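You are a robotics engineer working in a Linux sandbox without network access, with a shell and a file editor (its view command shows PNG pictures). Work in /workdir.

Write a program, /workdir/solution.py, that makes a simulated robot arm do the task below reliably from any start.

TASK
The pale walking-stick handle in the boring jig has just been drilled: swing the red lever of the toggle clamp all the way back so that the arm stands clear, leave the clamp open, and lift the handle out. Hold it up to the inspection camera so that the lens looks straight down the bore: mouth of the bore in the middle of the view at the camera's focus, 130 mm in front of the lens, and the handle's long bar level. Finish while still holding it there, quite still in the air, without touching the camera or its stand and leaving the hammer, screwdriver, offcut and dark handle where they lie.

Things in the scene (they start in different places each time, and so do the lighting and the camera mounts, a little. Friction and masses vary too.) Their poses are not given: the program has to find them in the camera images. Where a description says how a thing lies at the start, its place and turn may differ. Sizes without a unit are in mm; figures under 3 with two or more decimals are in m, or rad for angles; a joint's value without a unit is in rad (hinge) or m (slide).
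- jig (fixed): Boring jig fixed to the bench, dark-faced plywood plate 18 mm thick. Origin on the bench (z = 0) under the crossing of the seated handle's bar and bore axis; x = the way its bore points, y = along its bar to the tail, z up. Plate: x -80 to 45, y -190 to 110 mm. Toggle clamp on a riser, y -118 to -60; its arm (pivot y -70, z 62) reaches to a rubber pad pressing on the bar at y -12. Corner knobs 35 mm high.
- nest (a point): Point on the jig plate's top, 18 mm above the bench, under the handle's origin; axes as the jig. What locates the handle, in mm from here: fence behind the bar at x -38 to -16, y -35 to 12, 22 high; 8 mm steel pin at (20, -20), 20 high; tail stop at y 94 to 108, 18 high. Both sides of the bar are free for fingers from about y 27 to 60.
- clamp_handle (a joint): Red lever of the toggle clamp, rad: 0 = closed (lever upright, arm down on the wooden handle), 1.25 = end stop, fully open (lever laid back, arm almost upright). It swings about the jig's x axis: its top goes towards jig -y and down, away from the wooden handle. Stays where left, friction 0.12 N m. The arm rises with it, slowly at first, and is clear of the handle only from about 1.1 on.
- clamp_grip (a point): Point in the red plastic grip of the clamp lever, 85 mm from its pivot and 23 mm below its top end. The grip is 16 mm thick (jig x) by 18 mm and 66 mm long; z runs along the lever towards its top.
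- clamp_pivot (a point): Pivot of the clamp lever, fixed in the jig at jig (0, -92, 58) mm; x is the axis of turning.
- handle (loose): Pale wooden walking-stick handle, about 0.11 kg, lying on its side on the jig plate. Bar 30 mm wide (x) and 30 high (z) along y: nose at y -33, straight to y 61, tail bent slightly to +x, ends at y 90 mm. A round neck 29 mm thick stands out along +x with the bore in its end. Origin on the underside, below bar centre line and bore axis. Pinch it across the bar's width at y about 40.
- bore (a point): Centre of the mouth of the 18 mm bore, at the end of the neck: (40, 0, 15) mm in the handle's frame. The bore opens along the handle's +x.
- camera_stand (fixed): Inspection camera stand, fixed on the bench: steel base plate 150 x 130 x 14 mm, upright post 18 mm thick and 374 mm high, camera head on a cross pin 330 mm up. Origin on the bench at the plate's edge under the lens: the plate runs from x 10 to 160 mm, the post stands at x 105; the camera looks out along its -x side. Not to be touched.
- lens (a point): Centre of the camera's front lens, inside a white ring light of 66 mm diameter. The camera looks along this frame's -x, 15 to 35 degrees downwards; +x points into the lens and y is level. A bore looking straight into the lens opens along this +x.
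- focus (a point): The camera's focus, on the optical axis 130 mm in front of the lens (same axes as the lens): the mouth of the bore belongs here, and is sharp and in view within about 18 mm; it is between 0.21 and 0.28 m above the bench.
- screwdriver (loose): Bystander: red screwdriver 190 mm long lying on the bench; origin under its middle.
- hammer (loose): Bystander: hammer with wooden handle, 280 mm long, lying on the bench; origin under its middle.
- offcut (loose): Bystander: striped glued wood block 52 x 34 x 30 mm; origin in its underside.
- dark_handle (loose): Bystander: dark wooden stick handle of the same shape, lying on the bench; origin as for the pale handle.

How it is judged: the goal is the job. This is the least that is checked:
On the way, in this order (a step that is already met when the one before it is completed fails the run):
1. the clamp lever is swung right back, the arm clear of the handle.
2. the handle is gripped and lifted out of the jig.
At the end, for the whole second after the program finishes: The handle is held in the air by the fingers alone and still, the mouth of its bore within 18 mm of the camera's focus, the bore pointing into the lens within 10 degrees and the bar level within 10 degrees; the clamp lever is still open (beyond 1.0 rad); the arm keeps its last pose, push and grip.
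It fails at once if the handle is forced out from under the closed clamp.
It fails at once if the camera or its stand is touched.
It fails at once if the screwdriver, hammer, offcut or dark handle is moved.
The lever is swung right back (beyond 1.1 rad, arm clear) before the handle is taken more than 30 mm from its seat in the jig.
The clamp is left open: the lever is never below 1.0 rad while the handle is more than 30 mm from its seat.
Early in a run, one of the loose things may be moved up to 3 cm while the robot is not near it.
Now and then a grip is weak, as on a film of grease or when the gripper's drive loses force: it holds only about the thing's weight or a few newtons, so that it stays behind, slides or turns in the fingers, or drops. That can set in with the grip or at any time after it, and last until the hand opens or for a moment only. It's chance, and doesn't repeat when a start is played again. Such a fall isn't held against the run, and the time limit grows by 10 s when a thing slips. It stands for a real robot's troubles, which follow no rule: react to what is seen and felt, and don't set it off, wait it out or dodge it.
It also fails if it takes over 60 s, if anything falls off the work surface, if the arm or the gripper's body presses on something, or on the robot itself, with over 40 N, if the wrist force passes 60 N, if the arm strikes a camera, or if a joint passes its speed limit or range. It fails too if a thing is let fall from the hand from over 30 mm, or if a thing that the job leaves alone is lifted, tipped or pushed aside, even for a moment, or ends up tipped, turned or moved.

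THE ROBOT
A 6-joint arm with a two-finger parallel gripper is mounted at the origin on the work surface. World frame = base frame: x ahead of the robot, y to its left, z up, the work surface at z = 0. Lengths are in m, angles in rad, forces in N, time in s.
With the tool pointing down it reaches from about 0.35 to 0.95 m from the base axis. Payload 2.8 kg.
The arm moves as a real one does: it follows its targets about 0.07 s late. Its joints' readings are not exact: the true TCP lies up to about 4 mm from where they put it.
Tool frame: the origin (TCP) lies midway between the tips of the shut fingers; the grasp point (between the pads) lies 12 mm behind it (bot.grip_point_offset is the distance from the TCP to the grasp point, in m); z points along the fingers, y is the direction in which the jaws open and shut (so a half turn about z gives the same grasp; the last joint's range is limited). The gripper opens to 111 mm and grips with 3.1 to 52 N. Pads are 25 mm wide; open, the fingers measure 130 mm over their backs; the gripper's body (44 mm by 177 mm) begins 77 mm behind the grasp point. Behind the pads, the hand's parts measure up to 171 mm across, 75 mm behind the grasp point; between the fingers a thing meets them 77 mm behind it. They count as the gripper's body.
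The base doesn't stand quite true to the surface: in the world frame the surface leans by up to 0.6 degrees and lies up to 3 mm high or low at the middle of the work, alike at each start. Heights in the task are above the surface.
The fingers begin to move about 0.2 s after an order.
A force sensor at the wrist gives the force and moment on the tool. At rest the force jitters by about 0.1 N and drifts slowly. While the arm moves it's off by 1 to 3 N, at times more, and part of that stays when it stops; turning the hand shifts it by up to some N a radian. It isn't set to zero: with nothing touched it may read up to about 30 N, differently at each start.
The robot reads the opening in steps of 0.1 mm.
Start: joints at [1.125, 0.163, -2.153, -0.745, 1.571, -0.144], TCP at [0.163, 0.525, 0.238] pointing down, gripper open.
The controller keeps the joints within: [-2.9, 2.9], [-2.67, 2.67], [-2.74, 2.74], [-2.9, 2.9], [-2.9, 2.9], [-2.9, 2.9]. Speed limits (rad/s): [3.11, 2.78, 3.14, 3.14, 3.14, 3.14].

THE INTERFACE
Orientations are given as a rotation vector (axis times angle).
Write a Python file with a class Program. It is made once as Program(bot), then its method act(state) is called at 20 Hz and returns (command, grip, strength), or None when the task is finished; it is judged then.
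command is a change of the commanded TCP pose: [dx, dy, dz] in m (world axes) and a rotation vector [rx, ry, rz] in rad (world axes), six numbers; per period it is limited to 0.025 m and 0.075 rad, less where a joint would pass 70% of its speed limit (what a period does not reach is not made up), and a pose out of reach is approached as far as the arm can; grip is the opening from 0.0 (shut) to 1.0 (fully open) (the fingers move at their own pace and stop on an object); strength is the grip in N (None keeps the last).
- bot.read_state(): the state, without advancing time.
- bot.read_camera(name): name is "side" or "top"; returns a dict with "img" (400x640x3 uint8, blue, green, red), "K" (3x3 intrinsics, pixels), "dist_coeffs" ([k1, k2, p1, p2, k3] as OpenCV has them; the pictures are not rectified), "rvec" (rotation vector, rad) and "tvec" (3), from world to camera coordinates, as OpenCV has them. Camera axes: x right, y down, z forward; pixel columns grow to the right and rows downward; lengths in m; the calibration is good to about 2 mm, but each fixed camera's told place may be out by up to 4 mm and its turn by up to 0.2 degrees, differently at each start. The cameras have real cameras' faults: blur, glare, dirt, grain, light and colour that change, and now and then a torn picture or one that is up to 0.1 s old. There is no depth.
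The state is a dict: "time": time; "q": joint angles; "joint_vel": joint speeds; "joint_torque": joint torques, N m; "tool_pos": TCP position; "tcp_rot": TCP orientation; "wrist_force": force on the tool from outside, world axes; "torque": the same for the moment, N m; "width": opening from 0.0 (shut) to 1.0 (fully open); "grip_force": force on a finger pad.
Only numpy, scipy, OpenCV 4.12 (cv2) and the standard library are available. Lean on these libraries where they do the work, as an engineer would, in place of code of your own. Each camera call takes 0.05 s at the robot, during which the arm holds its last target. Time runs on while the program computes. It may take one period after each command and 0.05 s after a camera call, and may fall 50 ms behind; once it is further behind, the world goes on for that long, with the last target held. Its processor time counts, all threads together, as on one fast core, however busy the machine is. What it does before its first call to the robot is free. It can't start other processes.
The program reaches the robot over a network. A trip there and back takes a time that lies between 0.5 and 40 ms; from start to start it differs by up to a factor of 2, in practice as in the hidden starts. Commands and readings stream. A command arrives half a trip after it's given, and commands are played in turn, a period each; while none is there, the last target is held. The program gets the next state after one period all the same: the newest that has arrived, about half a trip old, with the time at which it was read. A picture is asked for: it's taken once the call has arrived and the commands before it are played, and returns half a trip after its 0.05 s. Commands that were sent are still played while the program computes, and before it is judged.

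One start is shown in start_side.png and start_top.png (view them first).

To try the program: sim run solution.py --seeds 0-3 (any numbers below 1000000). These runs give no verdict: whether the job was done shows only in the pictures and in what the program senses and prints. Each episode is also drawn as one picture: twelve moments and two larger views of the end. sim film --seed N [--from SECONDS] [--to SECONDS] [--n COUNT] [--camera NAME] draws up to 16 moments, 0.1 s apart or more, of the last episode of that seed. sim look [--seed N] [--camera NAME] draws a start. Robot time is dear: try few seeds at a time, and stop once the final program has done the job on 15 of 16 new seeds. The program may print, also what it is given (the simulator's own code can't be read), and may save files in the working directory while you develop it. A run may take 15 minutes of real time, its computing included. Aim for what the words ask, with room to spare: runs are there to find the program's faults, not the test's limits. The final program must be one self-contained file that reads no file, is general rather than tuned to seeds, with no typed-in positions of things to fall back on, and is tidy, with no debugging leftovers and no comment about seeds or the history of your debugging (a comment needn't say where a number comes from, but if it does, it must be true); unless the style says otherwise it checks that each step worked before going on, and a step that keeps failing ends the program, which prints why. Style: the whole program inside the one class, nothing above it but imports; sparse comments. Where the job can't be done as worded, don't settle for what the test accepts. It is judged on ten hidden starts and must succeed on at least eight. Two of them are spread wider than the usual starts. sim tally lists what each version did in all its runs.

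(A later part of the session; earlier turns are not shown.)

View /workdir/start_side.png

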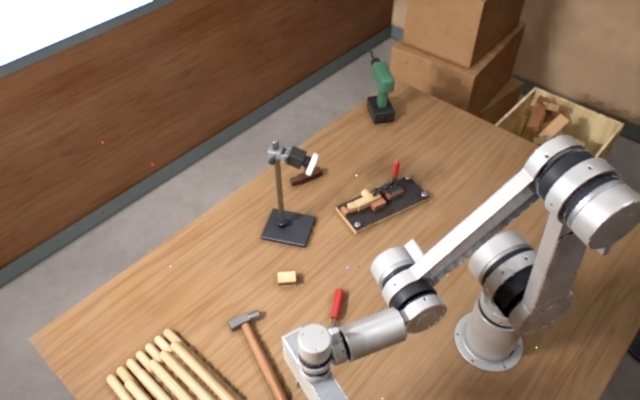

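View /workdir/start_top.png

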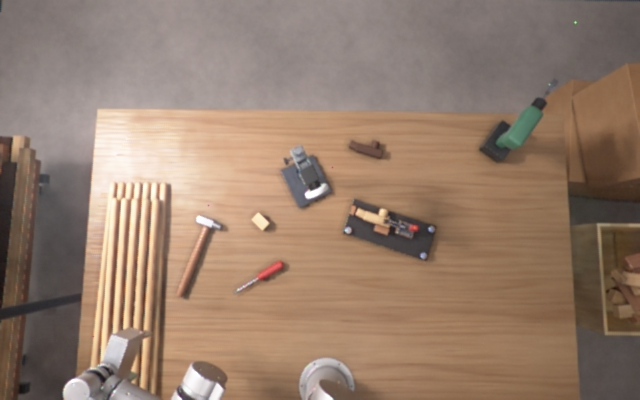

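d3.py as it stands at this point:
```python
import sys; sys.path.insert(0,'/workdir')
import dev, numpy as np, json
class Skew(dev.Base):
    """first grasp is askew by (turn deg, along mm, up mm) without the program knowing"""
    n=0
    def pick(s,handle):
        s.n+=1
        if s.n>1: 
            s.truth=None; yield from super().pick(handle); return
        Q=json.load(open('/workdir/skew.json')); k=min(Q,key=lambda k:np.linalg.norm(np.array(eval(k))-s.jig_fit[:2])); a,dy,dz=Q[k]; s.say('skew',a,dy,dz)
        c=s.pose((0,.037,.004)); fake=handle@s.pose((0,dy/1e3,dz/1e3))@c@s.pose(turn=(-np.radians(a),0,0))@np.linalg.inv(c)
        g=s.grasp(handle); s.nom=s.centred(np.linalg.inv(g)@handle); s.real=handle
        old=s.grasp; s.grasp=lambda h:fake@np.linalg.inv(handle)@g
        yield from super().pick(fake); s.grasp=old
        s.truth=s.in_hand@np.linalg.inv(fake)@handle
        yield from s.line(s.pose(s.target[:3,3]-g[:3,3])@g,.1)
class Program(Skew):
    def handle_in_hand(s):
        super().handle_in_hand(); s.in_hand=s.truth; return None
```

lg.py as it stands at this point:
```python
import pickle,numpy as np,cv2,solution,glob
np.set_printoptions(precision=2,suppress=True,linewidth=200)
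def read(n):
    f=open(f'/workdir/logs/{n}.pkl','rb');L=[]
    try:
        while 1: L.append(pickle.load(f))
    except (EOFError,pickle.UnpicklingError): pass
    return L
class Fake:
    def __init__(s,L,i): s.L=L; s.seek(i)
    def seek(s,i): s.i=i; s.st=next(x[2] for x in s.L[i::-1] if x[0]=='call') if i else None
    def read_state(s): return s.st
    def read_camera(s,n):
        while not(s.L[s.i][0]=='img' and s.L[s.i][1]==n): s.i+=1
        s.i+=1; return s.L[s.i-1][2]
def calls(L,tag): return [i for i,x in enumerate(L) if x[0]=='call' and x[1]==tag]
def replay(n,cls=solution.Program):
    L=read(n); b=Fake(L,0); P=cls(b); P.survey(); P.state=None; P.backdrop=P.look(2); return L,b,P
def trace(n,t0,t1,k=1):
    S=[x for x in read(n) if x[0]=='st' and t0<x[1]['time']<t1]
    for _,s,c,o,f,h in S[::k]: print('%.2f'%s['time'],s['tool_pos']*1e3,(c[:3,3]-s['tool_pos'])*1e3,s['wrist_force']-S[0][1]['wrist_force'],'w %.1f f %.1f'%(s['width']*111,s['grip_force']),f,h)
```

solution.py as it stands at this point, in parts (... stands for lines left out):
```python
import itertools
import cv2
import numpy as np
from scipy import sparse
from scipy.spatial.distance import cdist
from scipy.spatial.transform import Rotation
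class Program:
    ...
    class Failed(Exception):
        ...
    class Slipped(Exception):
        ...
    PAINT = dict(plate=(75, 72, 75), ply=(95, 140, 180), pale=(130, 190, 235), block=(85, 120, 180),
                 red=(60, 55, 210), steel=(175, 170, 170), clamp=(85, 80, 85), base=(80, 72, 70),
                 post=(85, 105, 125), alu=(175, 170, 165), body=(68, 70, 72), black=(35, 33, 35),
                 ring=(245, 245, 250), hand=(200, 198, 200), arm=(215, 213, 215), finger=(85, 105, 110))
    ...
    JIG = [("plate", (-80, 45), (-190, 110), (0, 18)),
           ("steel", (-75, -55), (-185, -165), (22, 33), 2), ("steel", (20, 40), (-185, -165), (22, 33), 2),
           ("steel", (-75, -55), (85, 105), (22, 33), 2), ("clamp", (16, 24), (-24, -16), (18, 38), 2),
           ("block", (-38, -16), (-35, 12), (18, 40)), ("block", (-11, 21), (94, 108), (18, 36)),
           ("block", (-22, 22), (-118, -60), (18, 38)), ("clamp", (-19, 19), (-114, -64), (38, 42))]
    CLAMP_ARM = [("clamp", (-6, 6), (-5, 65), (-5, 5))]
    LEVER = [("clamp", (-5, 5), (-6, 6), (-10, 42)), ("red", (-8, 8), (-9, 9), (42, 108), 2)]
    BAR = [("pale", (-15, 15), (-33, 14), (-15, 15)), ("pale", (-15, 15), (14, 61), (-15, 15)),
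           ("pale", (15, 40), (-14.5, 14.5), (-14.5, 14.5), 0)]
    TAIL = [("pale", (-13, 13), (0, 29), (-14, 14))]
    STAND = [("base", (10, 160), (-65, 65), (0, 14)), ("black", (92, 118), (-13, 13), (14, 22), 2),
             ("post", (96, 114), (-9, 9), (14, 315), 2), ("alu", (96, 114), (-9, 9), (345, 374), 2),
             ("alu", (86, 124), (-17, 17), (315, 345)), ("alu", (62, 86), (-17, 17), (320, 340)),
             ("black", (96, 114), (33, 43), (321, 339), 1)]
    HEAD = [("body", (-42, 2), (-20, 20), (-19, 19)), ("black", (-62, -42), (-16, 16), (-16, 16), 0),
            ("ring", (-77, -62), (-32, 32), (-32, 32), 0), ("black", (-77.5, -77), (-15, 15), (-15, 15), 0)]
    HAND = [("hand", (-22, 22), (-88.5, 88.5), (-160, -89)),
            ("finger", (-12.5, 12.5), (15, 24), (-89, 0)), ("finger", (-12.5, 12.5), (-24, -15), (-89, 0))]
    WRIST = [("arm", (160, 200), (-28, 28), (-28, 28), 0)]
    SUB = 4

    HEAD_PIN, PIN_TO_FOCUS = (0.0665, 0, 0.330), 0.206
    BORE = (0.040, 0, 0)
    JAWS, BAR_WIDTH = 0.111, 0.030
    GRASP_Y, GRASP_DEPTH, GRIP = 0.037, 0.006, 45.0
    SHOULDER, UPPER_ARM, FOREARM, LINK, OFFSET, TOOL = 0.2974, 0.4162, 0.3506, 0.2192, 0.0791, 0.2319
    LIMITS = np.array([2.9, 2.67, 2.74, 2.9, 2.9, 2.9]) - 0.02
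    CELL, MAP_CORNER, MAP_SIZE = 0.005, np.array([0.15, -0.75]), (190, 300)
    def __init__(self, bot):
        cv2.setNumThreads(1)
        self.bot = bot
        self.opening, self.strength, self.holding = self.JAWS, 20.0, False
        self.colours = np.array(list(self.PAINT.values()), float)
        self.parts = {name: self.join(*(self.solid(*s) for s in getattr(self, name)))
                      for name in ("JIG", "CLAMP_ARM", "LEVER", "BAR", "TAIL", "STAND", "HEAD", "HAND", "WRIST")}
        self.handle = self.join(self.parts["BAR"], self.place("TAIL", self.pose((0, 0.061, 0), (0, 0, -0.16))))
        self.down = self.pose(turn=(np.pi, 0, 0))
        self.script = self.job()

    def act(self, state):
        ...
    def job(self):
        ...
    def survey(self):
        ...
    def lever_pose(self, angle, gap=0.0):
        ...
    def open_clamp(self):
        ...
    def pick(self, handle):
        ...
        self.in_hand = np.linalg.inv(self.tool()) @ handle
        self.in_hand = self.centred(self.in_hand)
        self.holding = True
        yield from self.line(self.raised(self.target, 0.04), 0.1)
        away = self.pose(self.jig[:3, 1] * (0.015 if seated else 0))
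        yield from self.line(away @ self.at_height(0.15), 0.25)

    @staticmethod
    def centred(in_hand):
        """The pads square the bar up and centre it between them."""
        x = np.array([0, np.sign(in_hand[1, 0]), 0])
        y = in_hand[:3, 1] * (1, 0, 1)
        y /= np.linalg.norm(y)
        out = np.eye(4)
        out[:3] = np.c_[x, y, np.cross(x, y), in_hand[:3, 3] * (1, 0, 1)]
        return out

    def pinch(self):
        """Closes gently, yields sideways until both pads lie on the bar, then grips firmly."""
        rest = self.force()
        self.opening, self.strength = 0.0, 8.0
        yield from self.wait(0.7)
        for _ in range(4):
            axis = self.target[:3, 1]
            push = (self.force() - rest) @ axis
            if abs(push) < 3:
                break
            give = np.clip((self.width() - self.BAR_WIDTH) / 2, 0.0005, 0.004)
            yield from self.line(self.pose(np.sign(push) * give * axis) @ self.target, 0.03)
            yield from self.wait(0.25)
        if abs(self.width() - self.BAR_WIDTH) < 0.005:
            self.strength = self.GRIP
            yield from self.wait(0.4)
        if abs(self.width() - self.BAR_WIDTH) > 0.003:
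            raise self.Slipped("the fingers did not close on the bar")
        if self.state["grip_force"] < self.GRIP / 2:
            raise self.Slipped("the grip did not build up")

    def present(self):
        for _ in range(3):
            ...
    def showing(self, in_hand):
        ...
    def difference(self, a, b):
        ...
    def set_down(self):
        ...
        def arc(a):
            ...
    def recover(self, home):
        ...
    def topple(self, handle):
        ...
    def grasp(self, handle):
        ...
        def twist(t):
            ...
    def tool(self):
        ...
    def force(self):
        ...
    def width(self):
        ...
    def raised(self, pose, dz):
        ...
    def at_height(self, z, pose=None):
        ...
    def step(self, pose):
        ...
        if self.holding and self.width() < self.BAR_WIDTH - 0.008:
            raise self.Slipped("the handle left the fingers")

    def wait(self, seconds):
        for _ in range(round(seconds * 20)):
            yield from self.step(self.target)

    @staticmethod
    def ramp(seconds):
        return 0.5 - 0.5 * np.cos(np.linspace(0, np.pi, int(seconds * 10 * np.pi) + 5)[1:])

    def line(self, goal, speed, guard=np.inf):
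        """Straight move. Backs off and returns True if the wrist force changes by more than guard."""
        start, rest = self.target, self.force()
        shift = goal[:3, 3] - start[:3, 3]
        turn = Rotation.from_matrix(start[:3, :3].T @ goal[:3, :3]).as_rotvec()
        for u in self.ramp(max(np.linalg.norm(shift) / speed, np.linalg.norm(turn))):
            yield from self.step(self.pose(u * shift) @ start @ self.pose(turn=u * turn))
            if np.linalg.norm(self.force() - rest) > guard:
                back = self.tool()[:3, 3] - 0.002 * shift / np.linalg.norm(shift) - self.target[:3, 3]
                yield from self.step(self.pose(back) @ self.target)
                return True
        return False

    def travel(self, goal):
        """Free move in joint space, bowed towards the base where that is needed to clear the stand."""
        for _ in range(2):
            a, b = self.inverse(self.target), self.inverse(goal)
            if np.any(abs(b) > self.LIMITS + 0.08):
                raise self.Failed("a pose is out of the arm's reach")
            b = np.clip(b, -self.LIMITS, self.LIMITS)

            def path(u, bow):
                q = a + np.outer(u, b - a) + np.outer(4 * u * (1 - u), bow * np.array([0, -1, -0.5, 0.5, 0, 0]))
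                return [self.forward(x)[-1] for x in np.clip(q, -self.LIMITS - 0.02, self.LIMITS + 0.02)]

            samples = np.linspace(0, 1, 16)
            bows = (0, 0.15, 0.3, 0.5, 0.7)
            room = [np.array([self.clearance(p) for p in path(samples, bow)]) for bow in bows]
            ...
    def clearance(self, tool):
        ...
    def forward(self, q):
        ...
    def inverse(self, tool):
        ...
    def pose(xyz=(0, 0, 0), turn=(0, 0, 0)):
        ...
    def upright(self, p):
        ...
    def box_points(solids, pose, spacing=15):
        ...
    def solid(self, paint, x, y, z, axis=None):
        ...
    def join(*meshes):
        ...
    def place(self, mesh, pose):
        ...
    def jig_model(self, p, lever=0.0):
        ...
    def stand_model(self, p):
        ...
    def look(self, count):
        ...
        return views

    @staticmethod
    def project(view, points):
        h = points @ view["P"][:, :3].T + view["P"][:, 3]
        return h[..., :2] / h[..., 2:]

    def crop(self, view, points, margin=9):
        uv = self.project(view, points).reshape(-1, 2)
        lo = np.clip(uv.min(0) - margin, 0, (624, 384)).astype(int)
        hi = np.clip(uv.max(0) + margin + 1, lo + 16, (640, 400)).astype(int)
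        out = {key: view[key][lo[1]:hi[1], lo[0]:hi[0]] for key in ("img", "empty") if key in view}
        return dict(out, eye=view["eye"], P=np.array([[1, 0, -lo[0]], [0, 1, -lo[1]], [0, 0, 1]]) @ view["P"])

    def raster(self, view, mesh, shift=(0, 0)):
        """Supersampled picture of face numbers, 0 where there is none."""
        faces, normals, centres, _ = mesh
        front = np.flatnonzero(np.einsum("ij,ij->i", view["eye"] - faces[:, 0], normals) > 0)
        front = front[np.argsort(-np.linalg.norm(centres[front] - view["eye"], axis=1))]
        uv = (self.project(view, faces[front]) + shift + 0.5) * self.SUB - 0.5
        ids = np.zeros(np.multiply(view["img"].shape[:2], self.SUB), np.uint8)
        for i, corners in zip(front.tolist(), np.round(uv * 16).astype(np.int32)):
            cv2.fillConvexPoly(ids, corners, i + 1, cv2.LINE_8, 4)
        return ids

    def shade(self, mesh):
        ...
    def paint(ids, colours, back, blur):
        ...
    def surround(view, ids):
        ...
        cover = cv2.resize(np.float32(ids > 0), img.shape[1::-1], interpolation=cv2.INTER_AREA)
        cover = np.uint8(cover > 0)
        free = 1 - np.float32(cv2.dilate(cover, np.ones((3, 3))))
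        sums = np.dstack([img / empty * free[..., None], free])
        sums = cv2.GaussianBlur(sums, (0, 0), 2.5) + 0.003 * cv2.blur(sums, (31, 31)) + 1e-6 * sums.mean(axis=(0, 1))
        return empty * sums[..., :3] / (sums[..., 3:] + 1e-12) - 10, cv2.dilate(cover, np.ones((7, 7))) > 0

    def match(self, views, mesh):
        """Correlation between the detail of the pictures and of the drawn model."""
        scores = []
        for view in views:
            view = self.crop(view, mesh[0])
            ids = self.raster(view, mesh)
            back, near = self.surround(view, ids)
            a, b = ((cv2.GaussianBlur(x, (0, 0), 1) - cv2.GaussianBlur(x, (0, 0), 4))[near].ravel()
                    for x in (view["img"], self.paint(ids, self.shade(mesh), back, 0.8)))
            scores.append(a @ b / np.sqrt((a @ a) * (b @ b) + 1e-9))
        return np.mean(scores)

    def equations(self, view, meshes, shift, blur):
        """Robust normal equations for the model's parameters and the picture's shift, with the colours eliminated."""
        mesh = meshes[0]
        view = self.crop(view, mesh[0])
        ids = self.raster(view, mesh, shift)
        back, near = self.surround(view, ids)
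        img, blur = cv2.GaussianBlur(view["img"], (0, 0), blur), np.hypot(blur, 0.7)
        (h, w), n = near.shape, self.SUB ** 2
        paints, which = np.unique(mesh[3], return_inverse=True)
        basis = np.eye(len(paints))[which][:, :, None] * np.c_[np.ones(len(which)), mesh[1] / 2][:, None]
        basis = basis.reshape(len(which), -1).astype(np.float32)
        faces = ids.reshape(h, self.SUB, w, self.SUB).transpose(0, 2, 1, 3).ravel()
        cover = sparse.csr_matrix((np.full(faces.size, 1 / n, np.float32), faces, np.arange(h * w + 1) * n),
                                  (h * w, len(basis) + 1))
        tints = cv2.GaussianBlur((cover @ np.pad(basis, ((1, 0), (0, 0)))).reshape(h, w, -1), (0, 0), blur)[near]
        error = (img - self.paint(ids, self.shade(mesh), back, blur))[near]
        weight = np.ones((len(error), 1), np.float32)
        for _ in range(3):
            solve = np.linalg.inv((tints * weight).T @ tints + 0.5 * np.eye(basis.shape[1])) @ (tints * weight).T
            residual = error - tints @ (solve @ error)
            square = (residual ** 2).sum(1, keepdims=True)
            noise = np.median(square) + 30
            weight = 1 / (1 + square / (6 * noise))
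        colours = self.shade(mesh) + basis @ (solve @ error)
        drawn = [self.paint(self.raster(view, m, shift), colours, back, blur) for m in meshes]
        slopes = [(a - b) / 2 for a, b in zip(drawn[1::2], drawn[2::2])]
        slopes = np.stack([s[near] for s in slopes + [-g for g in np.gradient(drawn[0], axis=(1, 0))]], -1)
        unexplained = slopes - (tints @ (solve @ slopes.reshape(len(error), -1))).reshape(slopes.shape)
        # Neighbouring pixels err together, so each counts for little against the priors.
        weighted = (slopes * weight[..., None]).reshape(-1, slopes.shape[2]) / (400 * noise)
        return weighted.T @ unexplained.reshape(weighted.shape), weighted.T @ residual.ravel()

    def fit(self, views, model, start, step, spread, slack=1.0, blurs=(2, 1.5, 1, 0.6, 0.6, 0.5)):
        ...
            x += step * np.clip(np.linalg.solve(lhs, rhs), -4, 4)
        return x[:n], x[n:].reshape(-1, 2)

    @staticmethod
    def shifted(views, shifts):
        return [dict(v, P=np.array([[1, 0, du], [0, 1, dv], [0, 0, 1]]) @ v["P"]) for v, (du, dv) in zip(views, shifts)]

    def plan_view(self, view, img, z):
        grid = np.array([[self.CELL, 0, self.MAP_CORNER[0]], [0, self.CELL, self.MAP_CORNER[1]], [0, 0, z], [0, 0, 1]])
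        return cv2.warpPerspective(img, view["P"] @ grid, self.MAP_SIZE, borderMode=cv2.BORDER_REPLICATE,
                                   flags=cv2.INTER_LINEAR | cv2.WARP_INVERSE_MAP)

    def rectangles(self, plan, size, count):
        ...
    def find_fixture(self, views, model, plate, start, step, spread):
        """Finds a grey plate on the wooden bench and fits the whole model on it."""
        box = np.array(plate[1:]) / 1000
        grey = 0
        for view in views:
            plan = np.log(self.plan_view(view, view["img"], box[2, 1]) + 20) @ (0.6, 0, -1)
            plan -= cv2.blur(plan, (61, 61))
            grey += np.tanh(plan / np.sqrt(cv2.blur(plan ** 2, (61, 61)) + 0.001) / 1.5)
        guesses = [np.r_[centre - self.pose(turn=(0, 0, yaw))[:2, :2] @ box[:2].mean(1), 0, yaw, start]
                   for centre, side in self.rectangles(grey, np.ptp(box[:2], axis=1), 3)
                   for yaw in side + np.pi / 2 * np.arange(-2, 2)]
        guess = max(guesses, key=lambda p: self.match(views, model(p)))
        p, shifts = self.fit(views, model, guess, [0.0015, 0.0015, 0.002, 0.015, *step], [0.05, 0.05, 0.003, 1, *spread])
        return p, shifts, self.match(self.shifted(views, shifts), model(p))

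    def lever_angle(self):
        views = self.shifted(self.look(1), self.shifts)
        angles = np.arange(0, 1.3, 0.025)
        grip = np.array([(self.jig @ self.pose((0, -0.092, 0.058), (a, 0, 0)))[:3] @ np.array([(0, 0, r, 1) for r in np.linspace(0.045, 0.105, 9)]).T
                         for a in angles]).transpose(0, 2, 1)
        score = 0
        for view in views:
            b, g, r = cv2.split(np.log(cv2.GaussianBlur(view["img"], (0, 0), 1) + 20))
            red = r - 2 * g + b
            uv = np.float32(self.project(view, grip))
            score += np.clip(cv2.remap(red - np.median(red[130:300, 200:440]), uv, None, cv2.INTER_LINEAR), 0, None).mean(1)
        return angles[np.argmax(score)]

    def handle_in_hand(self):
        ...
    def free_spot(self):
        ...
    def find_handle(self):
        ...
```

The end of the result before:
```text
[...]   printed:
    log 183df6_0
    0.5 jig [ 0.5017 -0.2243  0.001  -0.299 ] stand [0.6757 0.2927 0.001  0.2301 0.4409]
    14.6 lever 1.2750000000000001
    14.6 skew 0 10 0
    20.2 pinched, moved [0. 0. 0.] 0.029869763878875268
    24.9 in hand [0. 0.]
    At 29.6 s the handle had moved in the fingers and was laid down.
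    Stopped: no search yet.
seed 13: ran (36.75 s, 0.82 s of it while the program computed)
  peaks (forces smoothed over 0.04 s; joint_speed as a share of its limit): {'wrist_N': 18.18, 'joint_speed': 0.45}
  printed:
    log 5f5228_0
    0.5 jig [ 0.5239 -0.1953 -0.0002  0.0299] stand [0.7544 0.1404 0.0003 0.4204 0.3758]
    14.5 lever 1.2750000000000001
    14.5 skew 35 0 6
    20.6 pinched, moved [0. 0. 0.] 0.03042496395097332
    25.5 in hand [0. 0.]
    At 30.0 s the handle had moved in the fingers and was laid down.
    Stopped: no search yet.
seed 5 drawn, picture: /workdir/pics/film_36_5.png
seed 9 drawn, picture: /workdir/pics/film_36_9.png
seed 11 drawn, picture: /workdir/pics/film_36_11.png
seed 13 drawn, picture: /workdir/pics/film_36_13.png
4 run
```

```bash
cd /workdir; sim run d3.py --seeds 18,8,16,19 | grep -v drawn; cat > show.py <<'E'
from lg import *
import sys
def cropat(P,w,p,r=45,s=3,img=None):
    u=P.project(w,p).astype(int); im=np.pad(w['img'] if img is None else img,((r,r),(r,r),(0,0)))
    return cv2.resize(np.clip(im[u[1]:u[1]+2*r,u[0]:u[0]+2*r],0,255).astype(np.uint8),None,fx=s,fy=s,interpolation=cv2.INTER_CUBIC)
if __name__=='__main__':
  rows=[]
  for n in sys.argv[1:]:
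    L,b,P=replay(n); row=[]
    b.seek(calls(L,'hand')[0]); V=P.look(3); p=b.st['tool_pos']
    for w,e in zip(V,P.backdrop):
        d=np.log(cv2.GaussianBlur(w['img'],(0,0),.8)+20)-np.log(cv2.GaussianBlur(e['img'],(0,0),.8)+20); d-=np.median(d[130:300,200:440],axis=(0,1))
        row+=[cropat(P,w,p,40),cropat(P,w,p,40,img=128+d*250+600*(d-d.mean(2,keepdims=True)))]
    i=calls(L,'find')[0]; p=[x[1]['tool_pos'] for x in L[:i] if x[0]=='st' and x[5]][-1]; b.seek(i)
    for w in P.look(3): row.append(cropat(P,w,p,40))
    rows.append(np.hstack(row))
  cv2.imwrite('z.png',np.vstack(rows))
E
python3 show.py 6d36f8_0 5bb93d_0 183df6_0 5f5228_0 d8dd49_0 69e5d0_0 d672e0_0 364da0_0
```

View /workdir/z.png

```text
seed 18: ran (36.16 s, 0.82 s of it while the program computed)
  peaks (forces smoothed over 0.04 s; joint_speed as a share of its limit): {'wrist_N': 18.81, 'joint_speed': 0.46}
  printed:
    log d8dd49_0
    0.5 jig [ 0.4475 -0.1898 -0.0006 -0.2816] stand [ 0.6775  0.16   -0.0008  0.3773  0.4757]
    14.5 lever 0.925
    14.5 skew 8 0 5
    20.1 pinched, moved [0. 0. 0.] 0.029869763878875268
    24.4 in hand [0. 0.]
    At 29.4 s the handle had moved in the fingers and was laid down.
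    Stopped: no search yet.
seed 8: ran (39.84 s, 0.84 s of it while the program computed)
  peaks (forces smoothed over 0.04 s; joint_speed as a share of its limit): {'wrist_N': 20.16, 'joint_speed': 0.45}
  printed:
    log 69e5d0_0
    0.5 jig [ 0.5058 -0.0327  0.0011  0.5572] stand [0.5887 0.2804 0.0012 0.0674 0.332 ]
    13.5 lever 1.075
    13.5 skew 45 0 8
    20.1 pinched, moved [0. 0. 0.] 0.02975872386445566
    25.7 in hand [0. 0.]
    At 32.2 s the handle had moved in the fingers and was laid down.
    Stopped: no search yet.
seed 16: ran (39.83 s, 0.85 s of it while the program computed)
  peaks (forces smoothed over 0.04 s; joint_speed as a share of its limit): {'wrist_N': 15.42, 'joint_speed': 0.46}
  printed:
    log d672e0_0
    0.5 jig [ 0.4466 -0.0308  0.0009  0.3758] stand [0.6607 0.1133 0.0016 0.3412 0.2971]
    13.4 lever 1.25
    13.4 skew 15 -4 2
    19.4 pinched, moved [0. 0. 0.] 0.029869763878875268
    23.1 in hand [0. 0.]
    At 29.3 s the handle had moved in the fingers and was laid down.
    Stopped: no search yet.
seed 19: ran (34.51 s, 0.78 s of it while the program computed)
  peaks (forces smoothed over 0.04 s; joint_speed as a share of its limit): {'wrist_N': 20.04, 'joint_speed': 0.41}
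  printed:
    log 364da0_0
    0.5 jig [ 0.5465 -0.0416 -0.0003 -0.2148] stand [0.6233 0.3193 0.0001 0.1915 0.3872]
    13.6 lever 1.2750000000000001
    13.6 skew 25 5 5
    19.8 pinched, moved [0. 0. 0.] 0.02998080389329488
    24.8 in hand [0. 0.]
    At 29.5 s the handle had moved in the fingers and was laid down.
    Stopped: no search yet.
4 run
```

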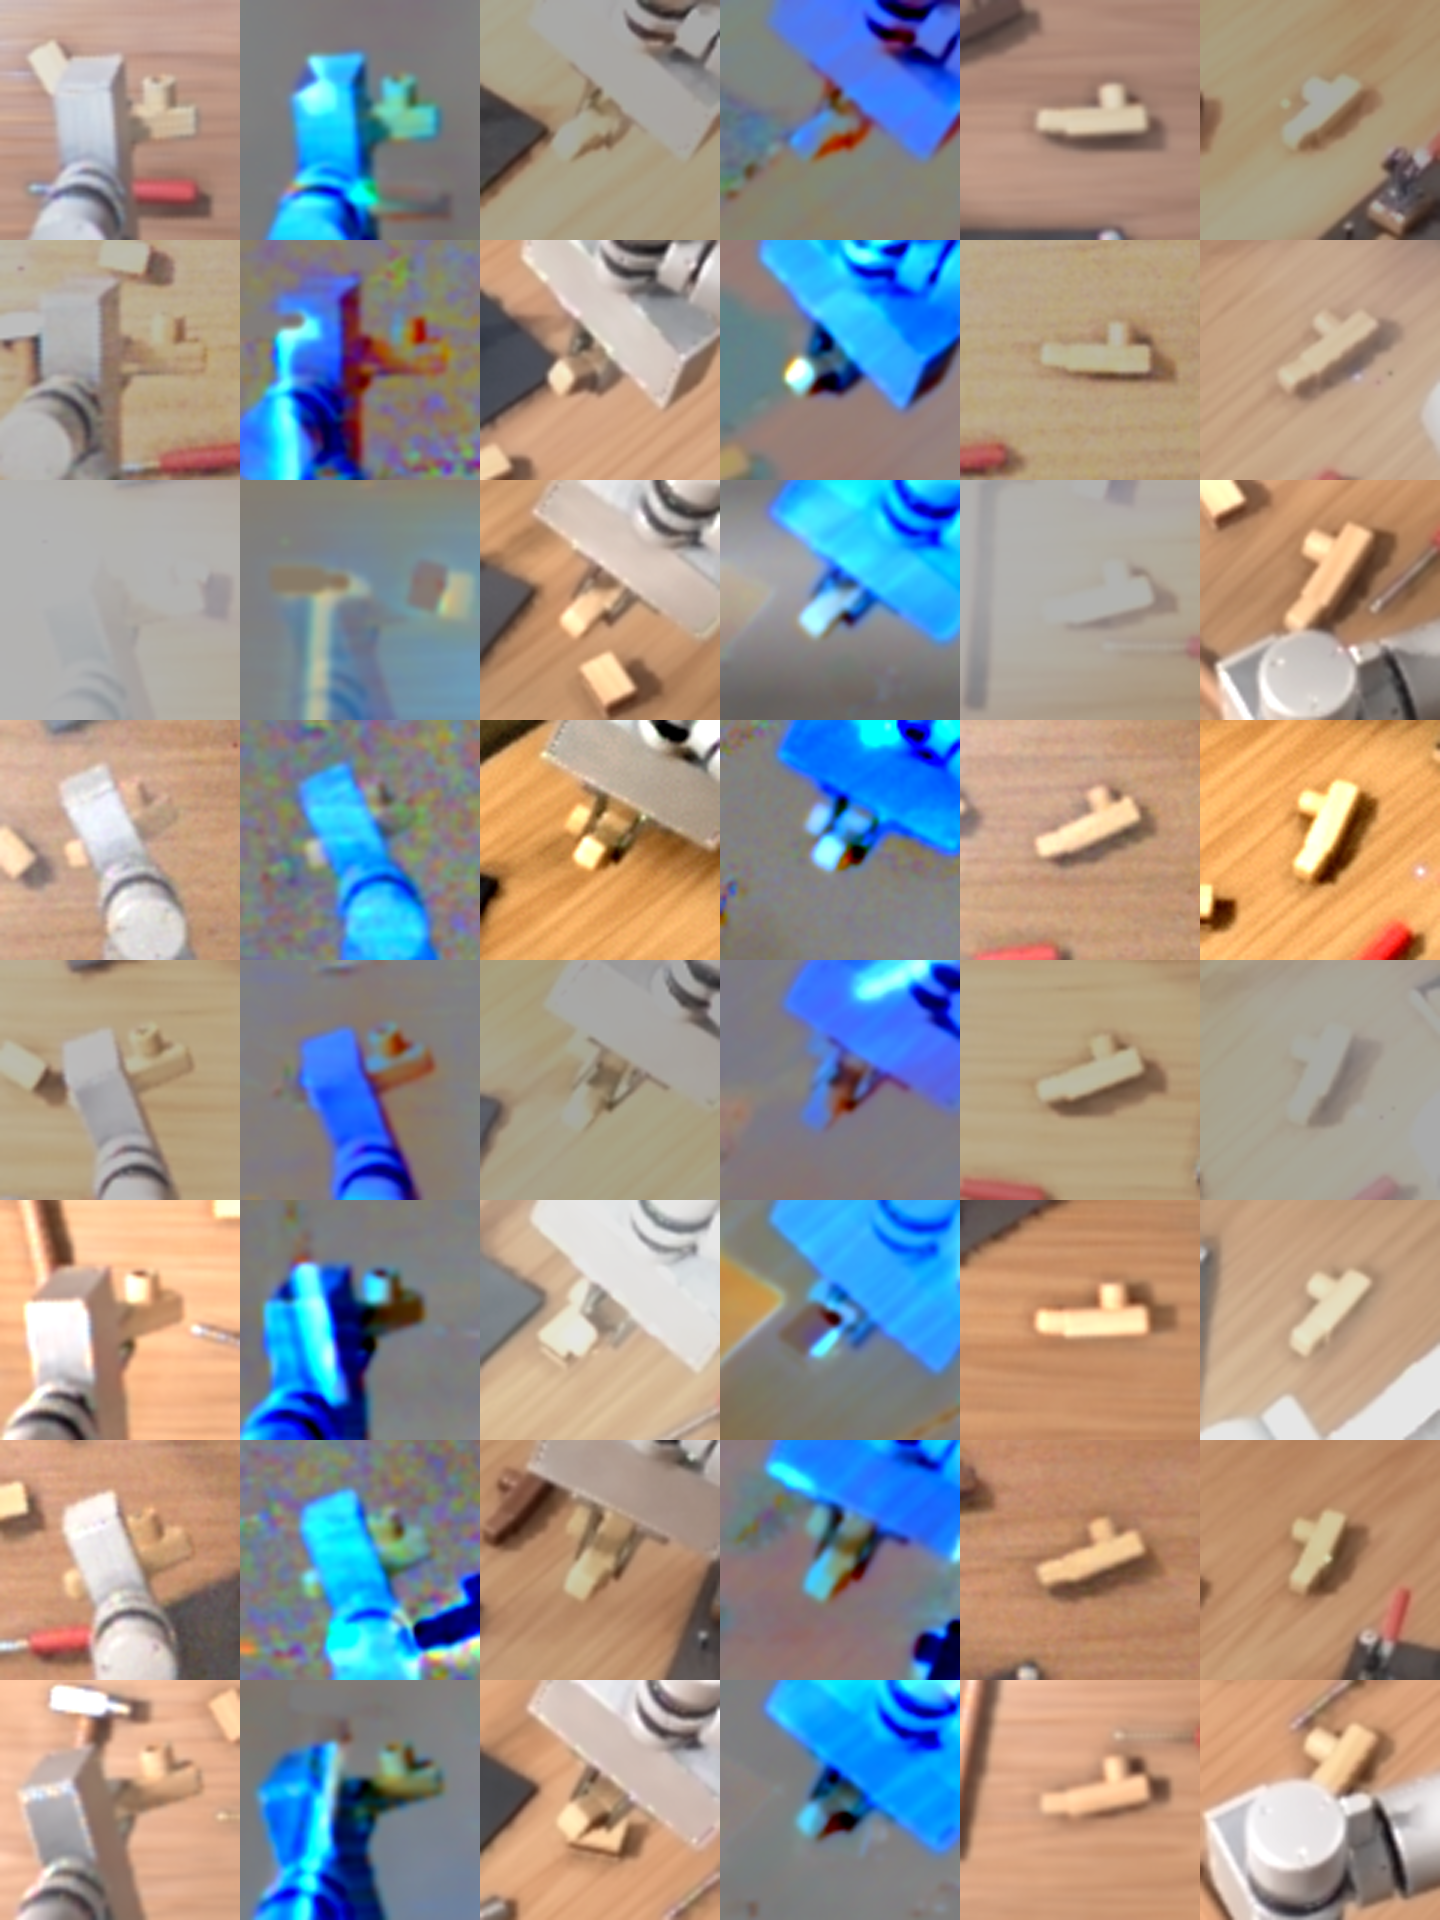

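```bash
cd /workdir; export OMP_NUM_THREADS=1 OPENBLAS_NUM_THREADS=1; python3 - <<'E'
s=open('solution.py').read()
def rep(a,b):
    global s
    assert s.count(a)==1,a
    s=s.replace(a,b)
def between(a,b,new):
    global s
    i=s.index(a); j=s.index(b,i); s=s[:i]+new+s[j:]
rep('''    HAND = [("hand", (-22, 22), (-88.5, 88.5), (-160, -89)),
            ("finger", (-12.5, 12.5), (15, 24), (-89, 0)), ("finger", (-12.5, 12.5), (-24, -15), (-89, 0))]
    WRIST = [("arm", (160, 200), (-28, 28), (-28, 28), 0)]
''','''    HAND = [("hand", (-22, 22), (-88.5, 88.5), (-155, -89)), ("arm", (-30, 30), (-30, 30), (-265, -155), 2),
            *(("finger", (-12.5, 12.5), y, z) for y in ((15, 23), (-23, -15)) for z in ((-89, -20), (-20, 0)))]
''')
rep('"HAND", "WRIST")','"HAND")')
between('    def crop(','    def raster(','''    def crop(self, view, points, margin=9):
        uv, size = self.project(view, points).reshape(-1, 2), np.array(view["img"].shape[1::-1])
        lo = np.clip(uv.min(0) - margin, 0, size - 16).astype(int)
        hi = np.clip(uv.max(0) + margin + 1, lo + 16, size).astype(int)
        out = {key: view[key][lo[1]:hi[1], lo[0]:hi[0]] for key in ("img", "back") if key in view}
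        return self.shifted(dict(view, **out), -lo)

    @staticmethod
    def shifted(view, shift):
        return dict(view, P=np.array([[1, 0, shift[0]], [0, 1, shift[1]], [0, 0, 1]]) @ view["P"])

''')
between('    @staticmethod\n    def shifted(views','    def plan_view','')
s=s.replace('self.shifted(views, shifts)','map(self.shifted, views, shifts)').replace('self.shifted(self.look(1), self.shifts)','map(self.shifted, self.look(1), self.shifts)')
between('    @staticmethod\n    def surround','    def match(','''    @staticmethod
    def fill_in(img, known, sigma):
        sums = np.dstack([img * known[..., None], known])
        sums = cv2.GaussianBlur(sums, (0, 0), sigma) + 0.003 * cv2.blur(sums, (31, 31)) + 1e-6 * sums.mean(axis=(0, 1))
        return sums[..., :3] / (sums[..., 3:] + 1e-12)

    def covered(self, ids, grow):
        cover = cv2.resize(np.float32(ids > 0), None, fx=1 / self.SUB, fy=1 / self.SUB, interpolation=cv2.INTER_AREA)
        return cv2.dilate(np.uint8(cover > 0), np.ones((2 * grow + 1,) * 2)) > 0

    def behind(self, view, ids):
        return view["back"] if "back" in view else self.fill_in(view["img"], np.float32(~self.covered(ids, 1)), 2.5)

    def against(self, view, earlier, points, hidden=None):
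        """The part of a view around some points, with an earlier picture, relit to suit, as its background."""
        view = self.crop(dict(view, back=earlier["img"]), points)
        change = np.log(view["img"] + 20) - np.log(view["back"] + 20)
        known = np.ones(change.shape[:2], np.float32)
        if hidden is not None:
            known[self.covered(self.raster(view, hidden), 2)] = 1e-6
        light = np.median(change[known >= known.mean()], axis=0)
        for tolerance in (0.08, 0.05):
            alike = np.exp(-((cv2.GaussianBlur(change, (0, 0), 1) - light) ** 2).mean(axis=2) / tolerance ** 2)
            light = self.fill_in(change, known * (alike + 1e-3), 7)
        return dict(view, back=(view["back"] + 20) * np.exp(light) - 20)

''')
rep('''            back, near = self.surround(view, ids)
            a, b''','''            back, near = self.behind(view, ids), self.covered(ids, 3)
            a, b''')
between('    def equations(','    def fit(','''    def tints(self, mesh, ids, blur):
        """How each paint's colour and shading bear on the faces and on the pixels."""
        (h, w), n = np.floor_divide(ids.shape, self.SUB), self.SUB ** 2
        paints, which = np.unique(mesh[3], return_inverse=True)
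        on_faces = np.eye(len(paints))[which][:, :, None] * np.c_[np.ones(len(which)), mesh[1] / 2][:, None]
        on_faces = on_faces.reshape(len(which), -1).astype(np.float32)
        faces = ids.reshape(h, self.SUB, w, self.SUB).transpose(0, 2, 1, 3).ravel()
        cover = sparse.csr_matrix((np.full(faces.size, 1 / n, np.float32), faces, np.arange(h * w + 1) * n),
                                  (h * w, len(which) + 1))
        return on_faces, cv2.GaussianBlur((cover @ np.pad(on_faces, ((1, 0), (0, 0)))).reshape(h, w, -1), (0, 0), blur)

    def misfit(self, views, mesh):
        """What is left of each picture, against its noise, when the model is drawn in its best colours."""
        total = 0
        for view in views:
            ids = self.raster(view, mesh)
            tints = self.tints(mesh, ids, 0.8)[1]
            tints = tints.reshape(-1, tints.shape[2])
            error = (view["img"] - self.paint(ids, self.shade(mesh), view["back"], 0.8)).reshape(-1, 3)
            error -= tints @ np.linalg.solve(tints.T @ tints + 0.5 * np.eye(tints.shape[1]), tints.T @ error)
            noise = np.median(((view["img"] - view["back"]) ** 2).sum(axis=2)) + 30
            total += np.log1p((error ** 2).sum(axis=1) / (4 * noise)).sum()
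        return total

    def equations(self, view, meshes, shift, blur):
        """Robust normal equations for the model's parameters and the picture's shift, with the colours eliminated."""
        mesh = meshes[0]
        view = self.shifted(self.crop(view, mesh[0]), shift)
        ids = self.raster(view, mesh)
        back, near = self.behind(view, ids), self.covered(ids, 3)
        img, back = (cv2.GaussianBlur(x, (0, 0), blur) for x in (view["img"], back))
        blur = np.hypot(blur, 0.7)
        on_faces, tints = self.tints(mesh, ids, blur)
        tints, error = tints[near], (img - self.paint(ids, self.shade(mesh), back, blur))[near]
        weight = np.ones((len(error), 1), np.float32)
        for _ in range(3):
            solve = np.linalg.inv((tints * weight).T @ tints + 0.5 * np.eye(tints.shape[1])) @ (tints * weight).T
            residual = error - tints @ (solve @ error)
            square = (residual ** 2).sum(1, keepdims=True)
            noise = np.median(square) + 30
            weight = 1 / (1 + square / (6 * noise))
        colours = self.shade(mesh) + on_faces @ (solve @ error)
        drawn = [self.paint(self.raster(view, m), colours, back, blur) for m in meshes[1:]]
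        drawn += [self.paint(self.raster(self.shifted(view, sign * d), mesh), colours, back, blur)
                  for d in np.eye(2) for sign in (1, -1)]
        slopes = np.stack([(a - b)[near] / 2 for a, b in zip(drawn[::2], drawn[1::2])], -1)
        unexplained = slopes - (tints @ (solve @ slopes.reshape(len(error), -1))).reshape(slopes.shape)
        # Neighbouring pixels err together, so each counts for little against the priors.
        weighted = (slopes * weight[..., None]).reshape(-1, slopes.shape[2]) / (400 * noise)
        return weighted.T @ unexplained.reshape(weighted.shape), weighted.T @ residual.ravel()

''')
rep('def raster(self, view, mesh, shift=(0, 0)):','def raster(self, view, mesh):')
rep('faces[front]) + shift + 0.5','faces[front]) + 0.5')
open('solution.py','w').write(s)
E
cat > hand.py <<'E'
from lg import *
from multiprocessing import Pool
import sys,time
N='6df7c8_0 b6d585_0 5795ec_0 6d36f8_0 5bb93d_0 183df6_0 5f5228_0 d8dd49_0 69e5d0_0 d672e0_0 364da0_0'.split()
def prep(n):
    L,b,P=replay(n); i=calls(L,'hand')[0]; b.seek(i); P.state=b.st; P.in_hand=L[i][3]['in_hand']; truth=L[i][4]
    g=P.pose((0,.037,-.006),(0,0,-np.pi/2))@P.down
    nom=np.linalg.inv(g)
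    if truth is None: truth=P.in_hand
    P.in_hand=nom
    return L,b,P,truth
def slid(P,p,H=None):
    c=P.pose((0,0,-.01)); return P.pose((p[0],0,p[1]))@c@P.pose(turn=(0,p[2],0))@np.linalg.inv(c)@(P.in_hand if H is None else H)
def par(P,T):
    D=T@np.linalg.inv(P.in_hand); c=np.array([0,0,-.01,1]); d=D@c-c; return np.array([d[0],d[2],np.arctan2(D[0,2],D[0,0])])
def geo(n):
    L,b,P,truth=prep(n); tool=P.tool(); V=list(map(P.shifted,P.look(3),P.shifts)); tool=P.pose(b.st['tool_pos'],b.st['tcp_rot'])
    def model(g):
        sol=[("hand",(-g[0],g[0]),(-g[1],g[1]),(-g[2],-g[3])),("arm",(-g[4],g[4]),(-g[4],g[4]),(-g[5],-g[2]),2),*(("finger",(-g[6],g[6]),y,z) for y in((15,g[7]),(-g[7],-15)) for z in((-89,-20),(-20,0)))]
        return P.place(P.join(*[P.solid(*s) for s in sol],P.place(P.handle,truth)),tool)
    g0=np.array([22,88.5,155,89,30,265,12.5,23.]); m=model(g0)
    V=[P.against(v,e,m[0],m) for v,e in zip(V,P.backdrop)]
    g,s=P.fit(V,model,g0,np.full(8,2.),np.full(8,15.),1.5,(2,2,1.5,1,1,.6,.6,.6))
    return np.r_[g,s.ravel()]
if __name__=='__main__':
    r=np.array(Pool(4).map(geo,N)); print(r); print(np.median(r,0))
E
python3 hand.py
```

```text
[[ 19.53  85.49 170.22  83.17  30.01 282.16  10.9   22.91  -2.01   0.39  -0.45  -0.87]
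 [ 23.52  89.2  172.42  81.43  29.06 282.02  12.89  24.17  -1.49   0.15  -1.04  -1.91]
 [ 23.51  89.27 176.03  88.01  30.16 280.6   16.22  23.09  -0.85   0.37  -0.07  -1.18]
 [ 21.84  88.74 174.72  84.15  29.85 283.53  11.85  22.64  -1.29   0.19   0.05  -1.27]
 [ 23.24  88.8  175.96  83.12  30.19 280.6   12.84  23.65  -2.94   0.21  -1.75  -0.4 ]
 [ 23.38  87.41 172.48  87.25  29.07 281.55  14.17  23.34  -0.38   0.35   0.13  -1.29]
 [ 21.99  89.29 173.73  86.55  30.94 278.29  14.6   21.87  -1.45  -0.23   0.46  -1.65]
 [ 22.48  89.87 172.44  82.51  29.37 275.74  14.67  23.83  -1.67   1.2    0.33  -0.47]
 [ 23.4   89.19 178.95  90.43  30.41 286.81  13.86  21.22  -0.39   0.78   1.25  -0.2 ]
 [ 21.99  87.41 174.55  87.61  29.42 285.    12.89  23.92  -0.6    0.33   0.17  -1.71]
 [ 21.48  89.14 174.46  83.64  29.47 280.59  14.06  23.26  -1.59   0.46  -1.27  -0.9 ]]
[ 22.48  89.14 174.46  84.15  29.85 281.55  13.86  23.26  -1.45   0.35   0.05  -1.18]
```

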